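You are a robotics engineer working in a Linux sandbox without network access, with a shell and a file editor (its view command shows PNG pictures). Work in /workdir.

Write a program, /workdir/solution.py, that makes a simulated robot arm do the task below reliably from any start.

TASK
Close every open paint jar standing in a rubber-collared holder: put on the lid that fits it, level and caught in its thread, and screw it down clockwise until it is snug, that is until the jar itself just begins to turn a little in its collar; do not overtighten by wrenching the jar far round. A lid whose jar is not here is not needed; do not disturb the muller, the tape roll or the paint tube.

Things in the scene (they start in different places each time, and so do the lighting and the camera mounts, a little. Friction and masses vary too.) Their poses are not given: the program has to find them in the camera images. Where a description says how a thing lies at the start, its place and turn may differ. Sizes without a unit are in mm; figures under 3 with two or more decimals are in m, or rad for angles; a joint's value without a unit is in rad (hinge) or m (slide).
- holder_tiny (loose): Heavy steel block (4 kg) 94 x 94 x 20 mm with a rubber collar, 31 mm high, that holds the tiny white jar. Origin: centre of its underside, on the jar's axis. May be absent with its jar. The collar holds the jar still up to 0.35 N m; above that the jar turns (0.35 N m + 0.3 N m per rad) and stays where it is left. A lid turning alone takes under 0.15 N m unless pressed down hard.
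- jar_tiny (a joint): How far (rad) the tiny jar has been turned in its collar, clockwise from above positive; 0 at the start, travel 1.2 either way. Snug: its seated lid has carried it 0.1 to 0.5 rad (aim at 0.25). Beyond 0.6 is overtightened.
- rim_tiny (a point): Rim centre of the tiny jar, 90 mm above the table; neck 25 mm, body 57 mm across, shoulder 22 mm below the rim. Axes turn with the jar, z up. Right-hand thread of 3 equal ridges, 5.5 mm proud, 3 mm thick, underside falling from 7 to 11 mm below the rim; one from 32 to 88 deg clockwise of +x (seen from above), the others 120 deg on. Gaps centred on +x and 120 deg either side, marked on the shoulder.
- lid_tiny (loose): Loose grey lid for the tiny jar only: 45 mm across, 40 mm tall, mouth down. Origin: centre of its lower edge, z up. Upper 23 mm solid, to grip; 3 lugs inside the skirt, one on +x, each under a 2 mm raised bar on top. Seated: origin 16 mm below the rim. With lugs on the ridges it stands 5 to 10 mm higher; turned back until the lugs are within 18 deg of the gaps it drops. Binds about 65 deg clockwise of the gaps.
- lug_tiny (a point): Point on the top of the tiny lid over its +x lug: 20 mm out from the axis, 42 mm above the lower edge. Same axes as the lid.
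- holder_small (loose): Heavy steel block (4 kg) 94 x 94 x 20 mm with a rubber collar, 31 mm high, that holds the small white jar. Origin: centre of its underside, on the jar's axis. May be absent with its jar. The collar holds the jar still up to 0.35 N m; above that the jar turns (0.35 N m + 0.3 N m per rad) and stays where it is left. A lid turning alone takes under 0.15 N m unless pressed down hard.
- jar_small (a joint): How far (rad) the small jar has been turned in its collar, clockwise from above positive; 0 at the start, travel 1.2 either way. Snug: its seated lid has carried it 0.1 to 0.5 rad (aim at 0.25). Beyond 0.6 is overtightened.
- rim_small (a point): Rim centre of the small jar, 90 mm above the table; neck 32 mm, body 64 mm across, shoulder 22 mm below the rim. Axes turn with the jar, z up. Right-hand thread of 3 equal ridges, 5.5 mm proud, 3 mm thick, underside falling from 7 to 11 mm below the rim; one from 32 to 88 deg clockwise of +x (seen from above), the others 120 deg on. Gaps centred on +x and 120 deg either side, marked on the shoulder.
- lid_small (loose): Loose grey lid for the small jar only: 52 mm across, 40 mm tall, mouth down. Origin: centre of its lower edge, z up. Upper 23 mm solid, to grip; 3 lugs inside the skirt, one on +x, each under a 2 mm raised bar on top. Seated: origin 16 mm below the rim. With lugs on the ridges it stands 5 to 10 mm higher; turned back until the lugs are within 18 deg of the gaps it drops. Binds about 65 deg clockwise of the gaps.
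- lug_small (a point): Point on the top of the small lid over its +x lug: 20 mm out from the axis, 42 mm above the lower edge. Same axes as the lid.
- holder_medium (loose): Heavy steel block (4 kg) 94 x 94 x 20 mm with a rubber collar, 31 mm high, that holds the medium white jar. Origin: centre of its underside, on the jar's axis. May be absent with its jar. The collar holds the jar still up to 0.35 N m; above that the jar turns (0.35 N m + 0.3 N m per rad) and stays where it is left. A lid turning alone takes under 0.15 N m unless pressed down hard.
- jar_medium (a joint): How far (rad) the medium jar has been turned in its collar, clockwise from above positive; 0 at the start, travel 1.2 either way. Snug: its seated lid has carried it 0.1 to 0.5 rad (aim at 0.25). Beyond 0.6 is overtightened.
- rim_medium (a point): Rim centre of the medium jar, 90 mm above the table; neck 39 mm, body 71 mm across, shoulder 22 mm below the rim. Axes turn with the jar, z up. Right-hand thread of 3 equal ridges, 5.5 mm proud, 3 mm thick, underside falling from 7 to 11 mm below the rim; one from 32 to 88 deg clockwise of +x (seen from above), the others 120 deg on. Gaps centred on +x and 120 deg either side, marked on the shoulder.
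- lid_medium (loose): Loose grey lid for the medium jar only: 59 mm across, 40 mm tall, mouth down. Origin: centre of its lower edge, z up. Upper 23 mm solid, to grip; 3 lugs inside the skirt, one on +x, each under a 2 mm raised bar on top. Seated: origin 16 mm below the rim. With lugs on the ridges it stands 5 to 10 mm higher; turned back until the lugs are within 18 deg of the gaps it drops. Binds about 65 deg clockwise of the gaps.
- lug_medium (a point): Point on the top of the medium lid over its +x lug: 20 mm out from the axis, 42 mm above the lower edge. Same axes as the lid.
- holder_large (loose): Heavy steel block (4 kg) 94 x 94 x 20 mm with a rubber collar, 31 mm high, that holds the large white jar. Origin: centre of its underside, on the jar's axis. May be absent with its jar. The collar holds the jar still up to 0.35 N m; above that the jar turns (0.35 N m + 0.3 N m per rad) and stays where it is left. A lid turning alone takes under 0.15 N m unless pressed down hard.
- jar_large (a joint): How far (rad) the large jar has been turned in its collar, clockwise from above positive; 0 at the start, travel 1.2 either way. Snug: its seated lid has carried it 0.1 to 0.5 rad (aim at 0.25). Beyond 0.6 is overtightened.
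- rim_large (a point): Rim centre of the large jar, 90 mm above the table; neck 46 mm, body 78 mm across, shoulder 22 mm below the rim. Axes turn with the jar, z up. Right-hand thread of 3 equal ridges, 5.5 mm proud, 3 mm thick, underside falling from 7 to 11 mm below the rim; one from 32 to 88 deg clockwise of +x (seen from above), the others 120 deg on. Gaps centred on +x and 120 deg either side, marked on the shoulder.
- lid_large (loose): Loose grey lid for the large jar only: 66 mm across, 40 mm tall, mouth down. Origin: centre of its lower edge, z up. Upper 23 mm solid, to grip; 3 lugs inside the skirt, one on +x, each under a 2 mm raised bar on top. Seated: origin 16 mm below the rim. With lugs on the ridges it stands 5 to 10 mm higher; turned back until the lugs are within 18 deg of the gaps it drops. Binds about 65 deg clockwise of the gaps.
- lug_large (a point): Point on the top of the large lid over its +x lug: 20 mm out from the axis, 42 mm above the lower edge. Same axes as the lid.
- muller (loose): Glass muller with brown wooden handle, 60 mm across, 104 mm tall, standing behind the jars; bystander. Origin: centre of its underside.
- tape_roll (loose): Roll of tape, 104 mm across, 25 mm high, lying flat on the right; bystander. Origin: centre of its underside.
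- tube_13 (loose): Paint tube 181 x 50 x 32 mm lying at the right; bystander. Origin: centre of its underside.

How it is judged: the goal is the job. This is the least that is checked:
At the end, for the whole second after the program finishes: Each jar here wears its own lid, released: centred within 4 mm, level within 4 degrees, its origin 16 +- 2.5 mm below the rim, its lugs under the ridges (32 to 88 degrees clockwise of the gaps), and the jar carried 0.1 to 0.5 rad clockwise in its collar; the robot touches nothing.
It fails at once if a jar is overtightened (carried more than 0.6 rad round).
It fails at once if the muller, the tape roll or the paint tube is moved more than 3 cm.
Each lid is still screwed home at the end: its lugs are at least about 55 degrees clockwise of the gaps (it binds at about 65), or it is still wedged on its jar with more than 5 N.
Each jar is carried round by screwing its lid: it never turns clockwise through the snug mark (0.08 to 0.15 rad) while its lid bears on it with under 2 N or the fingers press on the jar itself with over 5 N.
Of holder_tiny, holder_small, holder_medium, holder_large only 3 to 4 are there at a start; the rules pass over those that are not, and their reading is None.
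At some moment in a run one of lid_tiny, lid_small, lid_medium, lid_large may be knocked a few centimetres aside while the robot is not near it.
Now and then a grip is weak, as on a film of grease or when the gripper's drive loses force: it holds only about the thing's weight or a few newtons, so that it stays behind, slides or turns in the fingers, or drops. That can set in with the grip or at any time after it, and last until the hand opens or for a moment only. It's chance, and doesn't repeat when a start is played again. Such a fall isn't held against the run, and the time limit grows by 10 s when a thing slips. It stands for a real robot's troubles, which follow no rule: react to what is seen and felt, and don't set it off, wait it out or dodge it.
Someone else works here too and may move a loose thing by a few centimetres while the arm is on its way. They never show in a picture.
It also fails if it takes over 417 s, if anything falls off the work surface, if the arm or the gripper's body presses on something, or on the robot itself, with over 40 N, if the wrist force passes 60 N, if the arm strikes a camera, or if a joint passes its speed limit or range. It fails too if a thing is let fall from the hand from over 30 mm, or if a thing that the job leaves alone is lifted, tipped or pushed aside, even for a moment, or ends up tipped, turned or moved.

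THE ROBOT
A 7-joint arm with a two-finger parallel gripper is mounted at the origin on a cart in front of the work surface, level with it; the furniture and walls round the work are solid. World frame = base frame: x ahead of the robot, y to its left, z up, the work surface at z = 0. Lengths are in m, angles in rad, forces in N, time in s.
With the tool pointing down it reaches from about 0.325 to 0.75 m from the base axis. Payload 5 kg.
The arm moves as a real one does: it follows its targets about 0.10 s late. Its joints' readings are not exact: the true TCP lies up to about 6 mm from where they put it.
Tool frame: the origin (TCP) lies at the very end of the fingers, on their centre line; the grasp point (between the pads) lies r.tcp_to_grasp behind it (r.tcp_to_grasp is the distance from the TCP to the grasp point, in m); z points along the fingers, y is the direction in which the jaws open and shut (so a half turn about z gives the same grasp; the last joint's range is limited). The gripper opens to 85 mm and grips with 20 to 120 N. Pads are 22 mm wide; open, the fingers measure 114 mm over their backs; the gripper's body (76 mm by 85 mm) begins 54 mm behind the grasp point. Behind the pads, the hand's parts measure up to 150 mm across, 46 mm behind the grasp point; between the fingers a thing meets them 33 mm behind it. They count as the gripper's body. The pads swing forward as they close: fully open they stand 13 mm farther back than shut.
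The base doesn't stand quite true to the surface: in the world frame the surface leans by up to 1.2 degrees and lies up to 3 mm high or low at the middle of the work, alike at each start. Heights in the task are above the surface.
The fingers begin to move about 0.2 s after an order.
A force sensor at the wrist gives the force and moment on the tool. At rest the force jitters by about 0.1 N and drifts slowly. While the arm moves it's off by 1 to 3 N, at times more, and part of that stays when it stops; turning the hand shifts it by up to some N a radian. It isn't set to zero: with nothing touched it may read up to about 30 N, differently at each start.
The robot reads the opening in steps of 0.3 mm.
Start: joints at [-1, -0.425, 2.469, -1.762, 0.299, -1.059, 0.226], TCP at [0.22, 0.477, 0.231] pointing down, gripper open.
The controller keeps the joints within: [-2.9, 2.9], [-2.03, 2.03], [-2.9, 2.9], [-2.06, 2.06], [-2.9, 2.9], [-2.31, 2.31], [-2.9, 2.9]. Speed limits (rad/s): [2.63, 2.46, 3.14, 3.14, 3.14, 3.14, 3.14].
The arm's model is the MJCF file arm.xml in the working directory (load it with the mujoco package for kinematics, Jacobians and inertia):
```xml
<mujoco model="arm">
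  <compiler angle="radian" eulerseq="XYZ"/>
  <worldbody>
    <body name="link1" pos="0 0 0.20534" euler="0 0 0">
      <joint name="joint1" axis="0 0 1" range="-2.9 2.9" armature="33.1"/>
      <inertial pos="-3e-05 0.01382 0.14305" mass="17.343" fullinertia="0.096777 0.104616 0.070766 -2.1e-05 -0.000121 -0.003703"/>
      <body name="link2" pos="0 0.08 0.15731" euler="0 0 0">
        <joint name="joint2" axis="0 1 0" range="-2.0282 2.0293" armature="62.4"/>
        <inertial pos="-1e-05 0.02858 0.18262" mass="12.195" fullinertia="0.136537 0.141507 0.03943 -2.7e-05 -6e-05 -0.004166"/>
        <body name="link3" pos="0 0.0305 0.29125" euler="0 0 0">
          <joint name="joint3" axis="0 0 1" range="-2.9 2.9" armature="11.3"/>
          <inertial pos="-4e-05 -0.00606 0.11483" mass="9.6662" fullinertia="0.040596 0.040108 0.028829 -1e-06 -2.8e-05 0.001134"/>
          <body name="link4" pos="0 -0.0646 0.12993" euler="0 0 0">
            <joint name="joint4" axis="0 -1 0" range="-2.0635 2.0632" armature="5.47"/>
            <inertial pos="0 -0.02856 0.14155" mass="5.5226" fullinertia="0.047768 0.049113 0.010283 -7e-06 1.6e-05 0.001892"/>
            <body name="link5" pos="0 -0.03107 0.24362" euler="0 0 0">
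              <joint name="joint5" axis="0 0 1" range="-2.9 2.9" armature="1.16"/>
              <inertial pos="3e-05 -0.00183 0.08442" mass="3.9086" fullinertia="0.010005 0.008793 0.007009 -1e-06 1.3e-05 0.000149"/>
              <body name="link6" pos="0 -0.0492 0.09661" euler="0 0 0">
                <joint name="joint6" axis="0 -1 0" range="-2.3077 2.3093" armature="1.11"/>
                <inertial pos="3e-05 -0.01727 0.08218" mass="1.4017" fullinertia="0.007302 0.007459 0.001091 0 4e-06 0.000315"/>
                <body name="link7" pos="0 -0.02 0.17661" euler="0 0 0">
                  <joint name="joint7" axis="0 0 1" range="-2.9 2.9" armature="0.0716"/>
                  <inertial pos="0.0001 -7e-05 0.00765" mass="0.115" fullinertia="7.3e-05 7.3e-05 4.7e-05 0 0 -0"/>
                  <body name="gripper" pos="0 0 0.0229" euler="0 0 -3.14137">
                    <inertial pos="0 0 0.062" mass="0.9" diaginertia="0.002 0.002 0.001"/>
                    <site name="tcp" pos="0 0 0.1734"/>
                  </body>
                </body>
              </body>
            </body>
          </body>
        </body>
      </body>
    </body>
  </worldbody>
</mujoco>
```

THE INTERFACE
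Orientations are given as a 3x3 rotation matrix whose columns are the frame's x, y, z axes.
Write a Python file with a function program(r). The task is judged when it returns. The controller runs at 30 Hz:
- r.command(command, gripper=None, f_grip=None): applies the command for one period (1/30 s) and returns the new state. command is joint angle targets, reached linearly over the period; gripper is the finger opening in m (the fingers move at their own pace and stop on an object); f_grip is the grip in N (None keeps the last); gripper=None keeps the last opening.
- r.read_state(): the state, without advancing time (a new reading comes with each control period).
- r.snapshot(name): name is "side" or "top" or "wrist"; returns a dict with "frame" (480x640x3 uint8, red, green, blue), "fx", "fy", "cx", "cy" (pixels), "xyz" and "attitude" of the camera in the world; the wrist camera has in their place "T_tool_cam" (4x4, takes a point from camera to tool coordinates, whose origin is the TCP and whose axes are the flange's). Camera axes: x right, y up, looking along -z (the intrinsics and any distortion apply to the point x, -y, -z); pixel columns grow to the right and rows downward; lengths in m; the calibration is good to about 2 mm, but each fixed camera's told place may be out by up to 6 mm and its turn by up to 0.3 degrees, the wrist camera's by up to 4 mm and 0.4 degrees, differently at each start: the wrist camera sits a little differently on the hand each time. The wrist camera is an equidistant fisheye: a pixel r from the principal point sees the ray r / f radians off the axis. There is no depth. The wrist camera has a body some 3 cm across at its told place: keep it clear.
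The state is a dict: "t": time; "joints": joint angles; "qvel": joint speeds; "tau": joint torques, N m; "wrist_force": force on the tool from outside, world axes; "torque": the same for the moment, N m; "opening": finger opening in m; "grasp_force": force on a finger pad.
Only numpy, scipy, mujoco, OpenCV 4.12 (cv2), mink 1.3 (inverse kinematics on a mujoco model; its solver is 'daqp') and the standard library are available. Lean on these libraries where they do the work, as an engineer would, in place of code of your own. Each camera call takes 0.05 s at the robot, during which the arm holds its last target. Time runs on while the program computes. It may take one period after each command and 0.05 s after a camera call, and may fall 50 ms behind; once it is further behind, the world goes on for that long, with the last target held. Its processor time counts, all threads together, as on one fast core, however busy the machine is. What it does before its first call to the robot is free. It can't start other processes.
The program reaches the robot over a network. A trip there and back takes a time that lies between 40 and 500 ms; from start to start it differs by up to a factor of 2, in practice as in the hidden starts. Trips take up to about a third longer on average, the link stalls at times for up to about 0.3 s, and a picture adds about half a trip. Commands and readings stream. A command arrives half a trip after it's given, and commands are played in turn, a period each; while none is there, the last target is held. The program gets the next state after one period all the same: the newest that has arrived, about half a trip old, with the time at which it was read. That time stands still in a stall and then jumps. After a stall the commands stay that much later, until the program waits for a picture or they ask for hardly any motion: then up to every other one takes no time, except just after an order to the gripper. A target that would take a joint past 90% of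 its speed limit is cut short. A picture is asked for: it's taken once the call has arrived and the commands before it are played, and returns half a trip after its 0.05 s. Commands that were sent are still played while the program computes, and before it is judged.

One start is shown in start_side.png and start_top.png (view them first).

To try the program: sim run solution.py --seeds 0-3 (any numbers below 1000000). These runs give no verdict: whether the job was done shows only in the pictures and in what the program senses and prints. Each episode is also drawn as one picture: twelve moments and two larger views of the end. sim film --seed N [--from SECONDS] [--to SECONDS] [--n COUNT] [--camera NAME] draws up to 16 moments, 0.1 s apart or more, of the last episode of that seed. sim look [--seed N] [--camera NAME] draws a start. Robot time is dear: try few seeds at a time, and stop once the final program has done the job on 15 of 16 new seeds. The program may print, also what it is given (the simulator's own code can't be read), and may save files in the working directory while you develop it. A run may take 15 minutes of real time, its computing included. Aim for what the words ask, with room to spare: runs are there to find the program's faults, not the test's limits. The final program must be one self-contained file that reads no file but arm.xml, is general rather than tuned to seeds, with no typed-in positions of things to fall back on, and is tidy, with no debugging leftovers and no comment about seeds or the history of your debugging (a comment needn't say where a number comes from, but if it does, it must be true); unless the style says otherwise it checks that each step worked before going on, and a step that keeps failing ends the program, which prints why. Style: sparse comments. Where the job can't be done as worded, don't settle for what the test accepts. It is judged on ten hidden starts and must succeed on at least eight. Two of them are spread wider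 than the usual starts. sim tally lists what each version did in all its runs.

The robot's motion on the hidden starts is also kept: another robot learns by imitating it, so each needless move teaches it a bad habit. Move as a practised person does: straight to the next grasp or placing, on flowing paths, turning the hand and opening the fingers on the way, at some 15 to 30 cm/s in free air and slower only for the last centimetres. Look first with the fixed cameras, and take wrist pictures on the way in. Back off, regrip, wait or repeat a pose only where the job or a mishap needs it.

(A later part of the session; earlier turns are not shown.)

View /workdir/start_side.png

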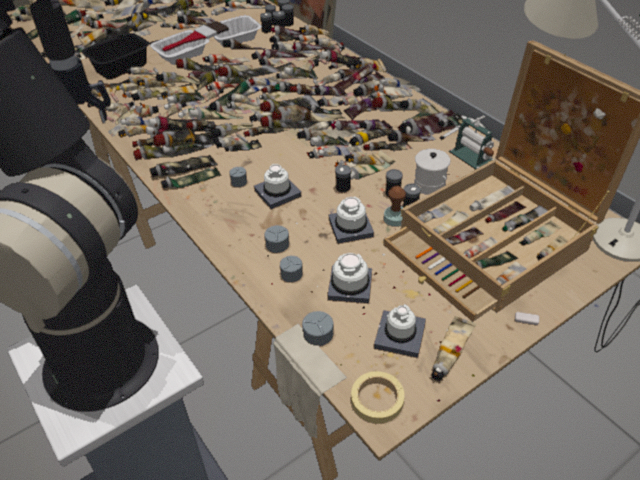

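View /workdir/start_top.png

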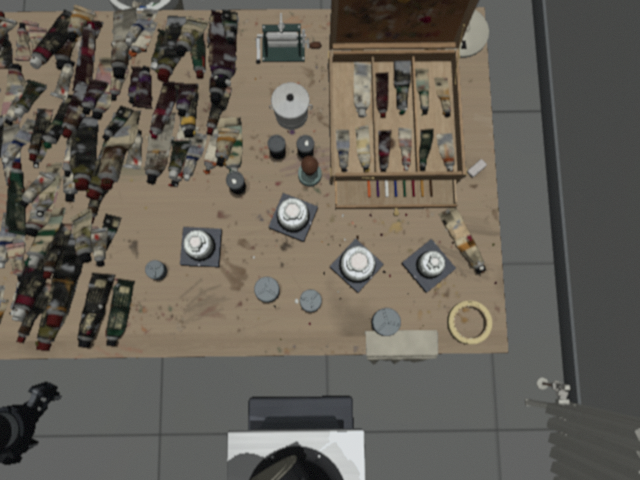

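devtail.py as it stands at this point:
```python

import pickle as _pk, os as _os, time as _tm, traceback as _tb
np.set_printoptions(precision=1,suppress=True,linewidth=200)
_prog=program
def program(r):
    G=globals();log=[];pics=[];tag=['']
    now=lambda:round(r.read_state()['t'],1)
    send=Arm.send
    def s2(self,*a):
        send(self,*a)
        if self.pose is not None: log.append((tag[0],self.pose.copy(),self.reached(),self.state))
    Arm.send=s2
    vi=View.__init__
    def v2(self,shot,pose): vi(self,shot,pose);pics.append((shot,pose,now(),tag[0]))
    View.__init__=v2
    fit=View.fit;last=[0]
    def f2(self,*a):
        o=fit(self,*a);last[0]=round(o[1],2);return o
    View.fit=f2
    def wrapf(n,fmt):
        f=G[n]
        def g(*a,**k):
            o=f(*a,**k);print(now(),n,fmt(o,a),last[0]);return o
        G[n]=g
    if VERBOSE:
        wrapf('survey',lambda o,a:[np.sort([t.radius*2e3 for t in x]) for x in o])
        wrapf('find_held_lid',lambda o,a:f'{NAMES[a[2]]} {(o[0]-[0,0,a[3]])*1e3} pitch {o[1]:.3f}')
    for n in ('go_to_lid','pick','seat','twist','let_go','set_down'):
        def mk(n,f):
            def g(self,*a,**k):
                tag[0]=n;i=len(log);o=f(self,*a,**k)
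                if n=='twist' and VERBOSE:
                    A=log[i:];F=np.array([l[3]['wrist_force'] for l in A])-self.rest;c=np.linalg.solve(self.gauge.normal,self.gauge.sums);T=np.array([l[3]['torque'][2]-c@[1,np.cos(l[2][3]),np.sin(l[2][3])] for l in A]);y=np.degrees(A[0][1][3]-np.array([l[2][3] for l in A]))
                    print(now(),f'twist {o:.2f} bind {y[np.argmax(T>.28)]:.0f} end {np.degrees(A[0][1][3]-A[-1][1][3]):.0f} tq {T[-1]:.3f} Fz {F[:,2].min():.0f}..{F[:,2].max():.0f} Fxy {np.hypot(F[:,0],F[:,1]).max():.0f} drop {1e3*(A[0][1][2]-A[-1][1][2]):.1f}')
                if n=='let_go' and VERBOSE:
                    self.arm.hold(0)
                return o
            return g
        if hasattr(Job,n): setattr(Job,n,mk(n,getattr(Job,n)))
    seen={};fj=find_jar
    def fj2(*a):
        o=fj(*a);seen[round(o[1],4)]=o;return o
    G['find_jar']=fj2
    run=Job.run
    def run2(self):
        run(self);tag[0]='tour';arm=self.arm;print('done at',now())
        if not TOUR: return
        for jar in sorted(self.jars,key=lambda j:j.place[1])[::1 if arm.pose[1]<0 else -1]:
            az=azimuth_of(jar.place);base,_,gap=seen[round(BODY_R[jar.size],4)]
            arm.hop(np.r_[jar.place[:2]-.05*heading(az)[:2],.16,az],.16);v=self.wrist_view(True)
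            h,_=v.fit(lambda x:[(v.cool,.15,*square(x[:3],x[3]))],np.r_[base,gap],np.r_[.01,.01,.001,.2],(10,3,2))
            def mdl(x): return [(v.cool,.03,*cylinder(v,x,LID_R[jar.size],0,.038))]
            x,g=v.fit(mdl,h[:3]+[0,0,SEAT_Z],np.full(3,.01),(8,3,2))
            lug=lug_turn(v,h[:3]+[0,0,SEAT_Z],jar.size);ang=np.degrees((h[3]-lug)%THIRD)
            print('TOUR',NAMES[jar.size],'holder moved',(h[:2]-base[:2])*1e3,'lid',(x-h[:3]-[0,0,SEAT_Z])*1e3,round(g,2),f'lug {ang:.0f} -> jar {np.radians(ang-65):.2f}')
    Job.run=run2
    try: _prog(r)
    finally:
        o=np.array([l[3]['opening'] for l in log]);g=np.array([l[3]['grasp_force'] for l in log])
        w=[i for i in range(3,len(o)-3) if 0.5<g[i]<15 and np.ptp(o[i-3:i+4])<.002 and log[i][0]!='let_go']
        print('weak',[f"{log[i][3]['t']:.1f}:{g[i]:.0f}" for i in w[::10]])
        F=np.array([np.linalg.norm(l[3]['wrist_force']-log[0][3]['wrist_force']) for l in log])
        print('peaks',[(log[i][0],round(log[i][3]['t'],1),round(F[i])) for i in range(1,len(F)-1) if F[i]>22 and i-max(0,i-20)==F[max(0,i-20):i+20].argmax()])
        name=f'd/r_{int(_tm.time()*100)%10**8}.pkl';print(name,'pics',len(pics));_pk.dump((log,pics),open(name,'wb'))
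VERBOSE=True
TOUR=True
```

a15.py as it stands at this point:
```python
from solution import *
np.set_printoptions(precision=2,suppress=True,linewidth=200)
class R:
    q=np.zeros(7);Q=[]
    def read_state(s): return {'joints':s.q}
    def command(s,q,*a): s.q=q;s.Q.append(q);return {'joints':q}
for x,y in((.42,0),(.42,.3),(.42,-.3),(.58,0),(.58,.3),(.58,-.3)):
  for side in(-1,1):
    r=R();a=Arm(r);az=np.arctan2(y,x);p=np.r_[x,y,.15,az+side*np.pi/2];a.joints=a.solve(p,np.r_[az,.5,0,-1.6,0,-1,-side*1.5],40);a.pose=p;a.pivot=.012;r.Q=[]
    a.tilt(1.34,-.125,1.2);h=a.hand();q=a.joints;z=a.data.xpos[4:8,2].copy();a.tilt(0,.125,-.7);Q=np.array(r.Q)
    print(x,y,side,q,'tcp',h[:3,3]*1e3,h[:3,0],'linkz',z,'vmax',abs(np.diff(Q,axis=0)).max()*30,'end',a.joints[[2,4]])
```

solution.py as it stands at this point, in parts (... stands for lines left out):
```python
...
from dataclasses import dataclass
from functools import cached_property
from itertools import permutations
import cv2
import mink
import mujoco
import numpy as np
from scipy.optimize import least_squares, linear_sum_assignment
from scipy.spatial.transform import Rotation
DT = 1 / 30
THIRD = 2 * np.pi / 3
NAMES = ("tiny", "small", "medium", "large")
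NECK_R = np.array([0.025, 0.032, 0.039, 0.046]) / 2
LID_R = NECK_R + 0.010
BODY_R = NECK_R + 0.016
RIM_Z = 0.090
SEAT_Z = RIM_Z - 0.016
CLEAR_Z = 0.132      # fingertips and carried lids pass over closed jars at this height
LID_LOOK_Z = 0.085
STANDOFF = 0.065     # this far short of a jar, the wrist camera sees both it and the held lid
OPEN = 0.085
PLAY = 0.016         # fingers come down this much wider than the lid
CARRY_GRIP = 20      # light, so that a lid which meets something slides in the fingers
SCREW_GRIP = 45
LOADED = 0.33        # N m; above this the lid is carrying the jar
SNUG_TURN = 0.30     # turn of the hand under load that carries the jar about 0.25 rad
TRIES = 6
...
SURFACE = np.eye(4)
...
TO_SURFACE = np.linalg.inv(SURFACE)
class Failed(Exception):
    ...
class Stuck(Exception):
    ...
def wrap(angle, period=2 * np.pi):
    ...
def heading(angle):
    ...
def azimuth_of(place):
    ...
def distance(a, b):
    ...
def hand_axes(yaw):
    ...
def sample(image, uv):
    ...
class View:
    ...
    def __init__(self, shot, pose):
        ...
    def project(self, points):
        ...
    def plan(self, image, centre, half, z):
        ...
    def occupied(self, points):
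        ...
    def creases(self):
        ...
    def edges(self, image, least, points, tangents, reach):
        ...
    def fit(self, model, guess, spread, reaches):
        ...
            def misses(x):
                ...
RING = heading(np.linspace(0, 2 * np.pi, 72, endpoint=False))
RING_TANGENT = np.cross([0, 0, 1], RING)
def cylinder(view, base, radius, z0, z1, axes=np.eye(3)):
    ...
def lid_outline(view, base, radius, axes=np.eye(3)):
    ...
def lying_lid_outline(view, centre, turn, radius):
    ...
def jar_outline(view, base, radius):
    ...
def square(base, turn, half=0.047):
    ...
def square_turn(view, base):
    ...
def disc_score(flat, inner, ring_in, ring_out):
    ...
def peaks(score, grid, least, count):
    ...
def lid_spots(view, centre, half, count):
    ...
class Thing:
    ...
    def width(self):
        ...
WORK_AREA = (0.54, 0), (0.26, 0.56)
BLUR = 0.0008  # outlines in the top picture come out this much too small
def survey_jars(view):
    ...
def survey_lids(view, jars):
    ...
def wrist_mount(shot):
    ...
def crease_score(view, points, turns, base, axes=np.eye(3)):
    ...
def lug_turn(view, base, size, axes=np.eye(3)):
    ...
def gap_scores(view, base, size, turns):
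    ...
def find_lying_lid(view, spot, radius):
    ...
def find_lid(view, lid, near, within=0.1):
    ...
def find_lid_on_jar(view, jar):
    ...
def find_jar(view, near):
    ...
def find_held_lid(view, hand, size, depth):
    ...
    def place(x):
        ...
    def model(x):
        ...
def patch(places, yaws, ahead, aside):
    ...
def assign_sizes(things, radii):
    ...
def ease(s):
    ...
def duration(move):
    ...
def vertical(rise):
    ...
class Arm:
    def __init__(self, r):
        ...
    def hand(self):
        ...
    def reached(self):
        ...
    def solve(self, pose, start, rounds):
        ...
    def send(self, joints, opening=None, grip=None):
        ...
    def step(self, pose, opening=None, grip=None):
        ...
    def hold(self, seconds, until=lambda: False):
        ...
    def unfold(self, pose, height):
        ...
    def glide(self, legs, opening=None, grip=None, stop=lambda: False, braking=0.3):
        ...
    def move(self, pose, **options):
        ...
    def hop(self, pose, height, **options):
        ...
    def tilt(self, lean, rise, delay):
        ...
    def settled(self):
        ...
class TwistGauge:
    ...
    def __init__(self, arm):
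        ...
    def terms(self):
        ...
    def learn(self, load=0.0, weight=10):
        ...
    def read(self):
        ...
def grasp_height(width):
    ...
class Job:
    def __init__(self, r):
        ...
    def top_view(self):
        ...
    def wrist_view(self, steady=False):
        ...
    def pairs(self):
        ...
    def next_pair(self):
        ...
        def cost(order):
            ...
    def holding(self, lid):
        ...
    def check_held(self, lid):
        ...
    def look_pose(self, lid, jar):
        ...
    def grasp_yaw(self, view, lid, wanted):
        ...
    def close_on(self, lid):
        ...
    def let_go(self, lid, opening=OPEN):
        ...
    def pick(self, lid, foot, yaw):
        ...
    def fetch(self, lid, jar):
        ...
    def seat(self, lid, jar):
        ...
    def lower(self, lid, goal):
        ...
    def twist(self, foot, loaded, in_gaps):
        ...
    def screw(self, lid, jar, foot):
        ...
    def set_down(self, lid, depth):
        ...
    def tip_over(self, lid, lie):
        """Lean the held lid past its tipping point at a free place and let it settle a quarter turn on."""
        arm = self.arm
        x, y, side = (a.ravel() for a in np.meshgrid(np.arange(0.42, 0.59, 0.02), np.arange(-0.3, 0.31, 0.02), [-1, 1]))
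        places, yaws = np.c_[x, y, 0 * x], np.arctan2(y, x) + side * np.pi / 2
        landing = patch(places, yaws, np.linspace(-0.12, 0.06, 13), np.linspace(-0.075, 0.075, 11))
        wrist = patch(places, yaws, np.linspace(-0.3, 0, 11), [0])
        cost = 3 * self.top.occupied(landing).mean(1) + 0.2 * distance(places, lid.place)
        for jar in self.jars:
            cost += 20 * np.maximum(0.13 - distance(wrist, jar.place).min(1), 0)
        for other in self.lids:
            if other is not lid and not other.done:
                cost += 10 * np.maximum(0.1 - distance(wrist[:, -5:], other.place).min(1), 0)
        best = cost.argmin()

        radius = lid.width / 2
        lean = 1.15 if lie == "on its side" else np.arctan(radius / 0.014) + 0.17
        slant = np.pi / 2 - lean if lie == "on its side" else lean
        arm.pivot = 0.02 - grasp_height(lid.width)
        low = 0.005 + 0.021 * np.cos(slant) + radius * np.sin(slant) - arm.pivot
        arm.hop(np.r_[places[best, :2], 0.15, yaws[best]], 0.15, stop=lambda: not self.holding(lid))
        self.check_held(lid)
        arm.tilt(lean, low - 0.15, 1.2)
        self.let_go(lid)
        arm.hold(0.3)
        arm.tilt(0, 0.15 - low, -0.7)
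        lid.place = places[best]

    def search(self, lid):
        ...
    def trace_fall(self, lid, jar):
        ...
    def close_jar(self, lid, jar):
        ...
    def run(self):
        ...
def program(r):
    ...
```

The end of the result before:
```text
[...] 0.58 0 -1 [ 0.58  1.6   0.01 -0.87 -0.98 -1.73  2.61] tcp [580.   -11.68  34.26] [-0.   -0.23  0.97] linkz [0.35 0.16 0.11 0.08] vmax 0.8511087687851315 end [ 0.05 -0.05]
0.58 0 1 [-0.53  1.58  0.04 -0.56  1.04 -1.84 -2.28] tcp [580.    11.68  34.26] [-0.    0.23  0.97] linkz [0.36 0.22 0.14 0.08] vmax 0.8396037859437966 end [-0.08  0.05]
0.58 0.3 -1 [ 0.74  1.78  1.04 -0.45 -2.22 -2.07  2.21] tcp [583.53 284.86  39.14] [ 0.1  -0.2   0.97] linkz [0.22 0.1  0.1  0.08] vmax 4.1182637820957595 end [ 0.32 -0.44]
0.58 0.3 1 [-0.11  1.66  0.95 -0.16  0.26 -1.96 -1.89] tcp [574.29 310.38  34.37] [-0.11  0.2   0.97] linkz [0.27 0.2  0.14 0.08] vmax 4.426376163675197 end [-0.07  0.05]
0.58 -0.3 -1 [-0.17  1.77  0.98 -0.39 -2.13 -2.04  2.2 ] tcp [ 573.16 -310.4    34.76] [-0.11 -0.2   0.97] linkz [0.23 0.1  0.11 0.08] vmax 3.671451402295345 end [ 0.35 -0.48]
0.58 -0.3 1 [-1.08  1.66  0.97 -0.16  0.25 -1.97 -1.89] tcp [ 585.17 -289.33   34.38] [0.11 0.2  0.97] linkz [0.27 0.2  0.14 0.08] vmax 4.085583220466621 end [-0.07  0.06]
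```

```bash
cd /workdir; sed -i 's/((.42,0),(.42,.3),(.42,-.3),(.58,0),(.58,.3),(.58,-.3))/((.42,0),(.48,0),(.55,0))/; s/side\*np.pi\/2/side*1.3/; s/-side\*1.5/-side*1.3/' a15.py; python a15.py
python - <<'E'
s=open('solution.py').read()
a=s.index("        x, y, side = (a.ravel()");b=s.index("        best = cost.argmin()")
s=s[:a]+'''        reach, azimuth, side = (a.ravel() for a in np.meshgrid(np.linspace(0.42, 0.54, 7), np.linspace(-0.7, 0.7, 29), [-1, 1]))
        places, yaws = reach[:, None] * heading(azimuth), azimuth + 1.3 * side
        landing = patch(places, yaws, np.linspace(-0.12, 0.06, 13), np.linspace(-0.075, 0.075, 11))
        wrist = patch(places, yaws, np.linspace(-0.4, 0, 11), [0])
        cost = 3 * self.top.occupied(landing).mean(1) + 0.2 * distance(places, lid.place)
        cost += 2 * np.maximum(abs(wrist[:, 0, 1]) - 0.3, 0)
        for jar in self.jars:
            cost += 20 * np.maximum(0.13 - distance(wrist, jar.place).min(1), 0)
        for other in self.lids:
            if other is not lid and not other.done:
                cost += 10 * np.maximum(0.1 - distance(wrist[:, -4:], other.place).min(1), 0)
'''+s[b:]
open('solution.py','w').write(s)
s=open('devtail.py').read()
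s=s.replace("""        wrapf('survey',lambda o,a:[np.sort([t.radius*2e3 for t in x]) for x in o])
""","""        wrapf('survey_jars',lambda o,a:np.sort([t.radius*2e3 for t in o]))
""").replace("('go_to_lid','pick','seat','twist','let_go','set_down')","('fetch','pick','seat','twist','let_go','set_down','tip_over','search','trace_fall')").replace("twist {o:.2f}","twist {o[0]:.2f}").replace("T>.28","T>.33")
a=s.index("            def mdl(x)");b=s.index("    Job.run=run2")
s=s[:a]+"""            from itertools import product
            c=max((h[:3]+[dx,dy,SEAT_Z+dz] for dx,dy,dz in product(np.linspace(-.003,.003,7),np.linspace(-.003,.003,7),[0])),key=lambda b:lug_turn(v,b,jar.size)[1])
            lug,con=lug_turn(v,c,jar.size);ang=np.degrees((h[3]-lug)%THIRD)
            print('TOUR',NAMES[jar.size],'holder moved',(h[:2]-base[:2])*1e3,'lid off',(c-h[:3])[:2]*1e3,f'bars {con:.1f} lug {ang:.0f} -> jar {np.radians(ang-66):.2f}')
"""+s[b:]
s=s.replace("    try: _prog(r)\n","""    if DROP:
        hd=Job.check_held;cnt=[0,0]
        def hd2(self,lid):
            if tag[0]=='seat' and not lid.dropped and cnt[1]<2 and not hasattr(lid,'x'):
                jar=[j for j in self.jars if j.size==lid.size][0];d=distance(self.arm.pose[:3],jar.place)
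                if d<DROP[cnt[1]]:
                    self.holding(lid);lid.x=1;cnt[1]+=1;print('FORCED DROP',now());self.arm.send(self.arm.joints,OPEN);self.arm.hold(.6)
            hd(self,lid)
        Job.check_held=hd2
    try: _prog(r)
""").replace("TOUR=True","TOUR=True\nDROP=None")
open('devtail.py','w').write(s)
E
(cat solution.py devtail.py; echo "DROP=(.08,.003);TOUR=False;VERBOSE=False") > drop.py; sim run drop.py --seeds 0,2,4,6
```

```text
0.42 0 -1 [ 1.15  1.55 -0.38 -1.65 -0.61 -1.08  2.87] tcp [423.13 -11.25  34.26] [ 0.06 -0.22  0.97] linkz [0.4  0.18 0.11 0.07] vmax 1.485882526562925 end [ 0.03 -0.03]
0.42 0 1 [-0.79  1.34  0.04 -1.47  1.01 -1.48 -2.85] tcp [423.12  11.26  34.26] [0.06 0.22 0.97] linkz [0.46 0.23 0.12 0.08] vmax 1.5988350070850799 end [-0.07  0.03]
0.48 0 -1 [ 0.98  1.51 -0.31 -1.54 -0.78 -1.19  2.87] tcp [483.13 -11.25  34.26] [ 0.06 -0.22  0.97] linkz [0.41 0.19 0.11 0.07] vmax 1.4516376986119228 end [ 0.06 -0.05]
0.48 0 1 [-0.71  1.36  0.04 -1.32  1.07 -1.52 -2.72] tcp [483.12  11.26  34.26] [0.06 0.22 0.97] linkz [0.45 0.23 0.13 0.08] vmax 1.4210850548383291 end [-0.08  0.04]
0.55 0 -1 [ 0.73  1.45 -0.09 -1.42 -1.06 -1.39  2.87] tcp [553.13 -11.25  34.26] [ 0.06 -0.22  0.97] linkz [0.42 0.19 0.11 0.08] vmax 1.3021270814654873 end [ 0.07 -0.06]
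0.55 0 1 [-0.64  1.4   0.04 -1.11  1.13 -1.56 -2.56] tcp [553.12  11.26  34.26] [0.06 0.22 0.97] linkz [0.43 0.23 0.13 0.08] vmax 1.2302172956167245 end [-0.08  0.04]
seed 0: stopped at 49.11 s: the program stopped with an error, or used up its computing time (49.11 s, 0.85 s of it while the program computed)
  peaks (forces smoothed over 0.04 s; joint_speed as a share of its limit): {'wrist_N': 10.58, 'joint_speed': 0.66}
  printed:
    Traceback (most recent call last):
      File "/workdir/drop.py", line 984, in program
        try: _prog(r)
             ~~~~~^^^
      File "/workdir/drop.py", line 916, in program
        Job(r).run()
        ~~~~~~~~~~^^
      File "/workdir/drop.py", line 964, in run2
        run(self);tag[0]='tour';arm=self.arm;print('done at',now())
        ~~~^^^^^^
      File "/workdir/drop.py", line 901, in run
        self.close_jar(lid, jar)
        ~~~~~~~~~~~~~~^^^^^^^^^^
      File "/workdir/drop.py", line 889, in close_jar
        self.trace_fall(lid, jar)
        ~~~~~~~~~~~~~~~^^^^^^^^^^
      File "/workdir/drop.py", line 949, in g
        tag[0]=n;i=len(log);o=f(self,*a,**k)
                              ~^^^^^^^^^^^^^
      File "/workdir/drop.py", line 870, in trace_fall
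        over_jar = jar.sure and distance(self.last_held, jar.place) < 0.015
                                ~~~~~~~~^^^^^^^^^^^^^^^^^^^^^^^^^^^
      File "/workdir/drop.py", line 64, in distance
        return np.linalg.norm((a - b)[..., :2], axis=-1)
                               ~~^~~
    ValueError: operands could not be broadcast together with shapes (4,) (3,) 
    FORCED DROP 8.6
    small lid: it slipped out of the fingers
    small lid: it lay on its side and had to be tipped over
    small jar: closed at 0.42 N m
    FORCED DROP 48.3
    tiny lid: it slipped out of the fingers
    weak []
    peaks []
    d/r_22112051.pkl pics 9
seed 2: stopped at 47.51 s: the program stopped with an error, or used up its computing time (47.51 s, 0.69 s of it while the program computed)
  peaks (forces smoothed over 0.04 s; joint_speed as a share of its limit): {'wrist_N': 12.48, 'joint_speed': 0.63}; upsets: ['lid_tiny was moved 19 mm at 3.5 s']
  printed:
    Traceback (most recent call last):
      File "/workdir/drop.py", line 984, in program
        try: _prog(r)
             ~~~~~^^^
      File "/workdir/drop.py", line 916, in program
        Job(r).run()
        ~~~~~~~~~~^^
      File "/workdir/drop.py", line 964, in run2
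        run(self);tag[0]='tour';arm=self.arm;print('done at',now())
        ~~~^^^^^^
      File "/workdir/drop.py", line 901, in run
        self.close_jar(lid, jar)
        ~~~~~~~~~~~~~~^^^^^^^^^^
      File "/workdir/drop.py", line 889, in close_jar
        self.trace_fall(lid, jar)
        ~~~~~~~~~~~~~~~^^^^^^^^^^
      File "/workdir/drop.py", line 949, in g
        tag[0]=n;i=len(log);o=f(self,*a,**k)
                              ~^^^^^^^^^^^^^
      File "/workdir/drop.py", line 870, in trace_fall
        over_jar = jar.sure and distance(self.last_held, jar.place) < 0.015
                                ~~~~~~~~^^^^^^^^^^^^^^^^^^^^^^^^^^^
      File "/workdir/drop.py", line 64, in distance
        return np.linalg.norm((a - b)[..., :2], axis=-1)
                               ~~^~~
    ValueError: operands could not be broadcast together with shapes (4,) (3,) 
    FORCED DROP 8.9
    small lid: it slipped out of the fingers
    small lid: it lay on its side and had to be tipped over
    small jar: closed at 0.41 N m
    FORCED DROP 46.8
    large lid: it slipped out of the fingers
    weak []
    peaks []
    d/r_22112223.pkl pics 10
seed 4: ran (16.89 s, 0.94 s of it while the program computed)
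  peaks (forces smoothed over 0.04 s; joint_speed as a share of its limit): {'wrist_N': 7.9, 'joint_speed': 0.63}
  printed:
    FORCED DROP 8.3
    large lid: it slipped out of the fingers
    stopped: the large lid is nowhere to be seen within reach
    weak []
    peaks []
    d/r_22107009.pkl pics 5
seed 6: stopped at 48.44 s: the program stopped with an error, or used up its computing time (48.44 s, 0.86 s of it while the program computed)
  peaks (forces smoothed over 0.04 s; joint_speed as a share of its limit): {'wrist_N': 11.53, 'joint_speed': 0.63}; upsets: ['lid_tiny knocked at 23.6 s']
  printed:
    Traceback (most recent call last):
      File "/workdir/drop.py", line 984, in program
        try: _prog(r)
             ~~~~~^^^
      File "/workdir/drop.py", line 916, in program
        Job(r).run()
        ~~~~~~~~~~^^
      File "/workdir/drop.py", line 964, in run2
        run(self);tag[0]='tour';arm=self.arm;print('done at',now())
        ~~~^^^^^^
      File "/workdir/drop.py", line 901, in run
        self.close_jar(lid, jar)
        ~~~~~~~~~~~~~~^^^^^^^^^^
      File "/workdir/drop.py", line 889, in close_jar
        self.trace_fall(lid, jar)
        ~~~~~~~~~~~~~~~^^^^^^^^^^
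      File "/workdir/drop.py", line 949, in g
        tag[0]=n;i=len(log);o=f(self,*a,**k)
                              ~^^^^^^^^^^^^^
      File "/workdir/drop.py", line 870, in trace_fall
        over_jar = jar.sure and distance(self.last_held, jar.place) < 0.015
                                ~~~~~~~~^^^^^^^^^^^^^^^^^^^^^^^^^^^
      File "/workdir/drop.py", line 64, in distance
        return np.linalg.norm((a - b)[..., :2], axis=-1)
                               ~~^~~
    ValueError: operands could not be broadcast together with shapes (4,) (3,) 
    FORCED DROP 7.8
    medium lid: it slipped out of the fingers
    medium lid: it lay on its side and had to be tipped over
    medium jar: closed at 0.42 N m
    FORCED DROP 47.7
    tiny lid: it slipped out of the fingers
    weak []
    peaks []
    d/r_22112273.pkl pics 9
seed 0 drawn, picture: /workdir/pics/film_36_0.png
seed 2 drawn, picture: /workdir/pics/film_36_2.png
seed 4 drawn, picture: /workdir/pics/film_36_4.png
seed 6 drawn, picture: /workdir/pics/film_36_6.png
4 run
```

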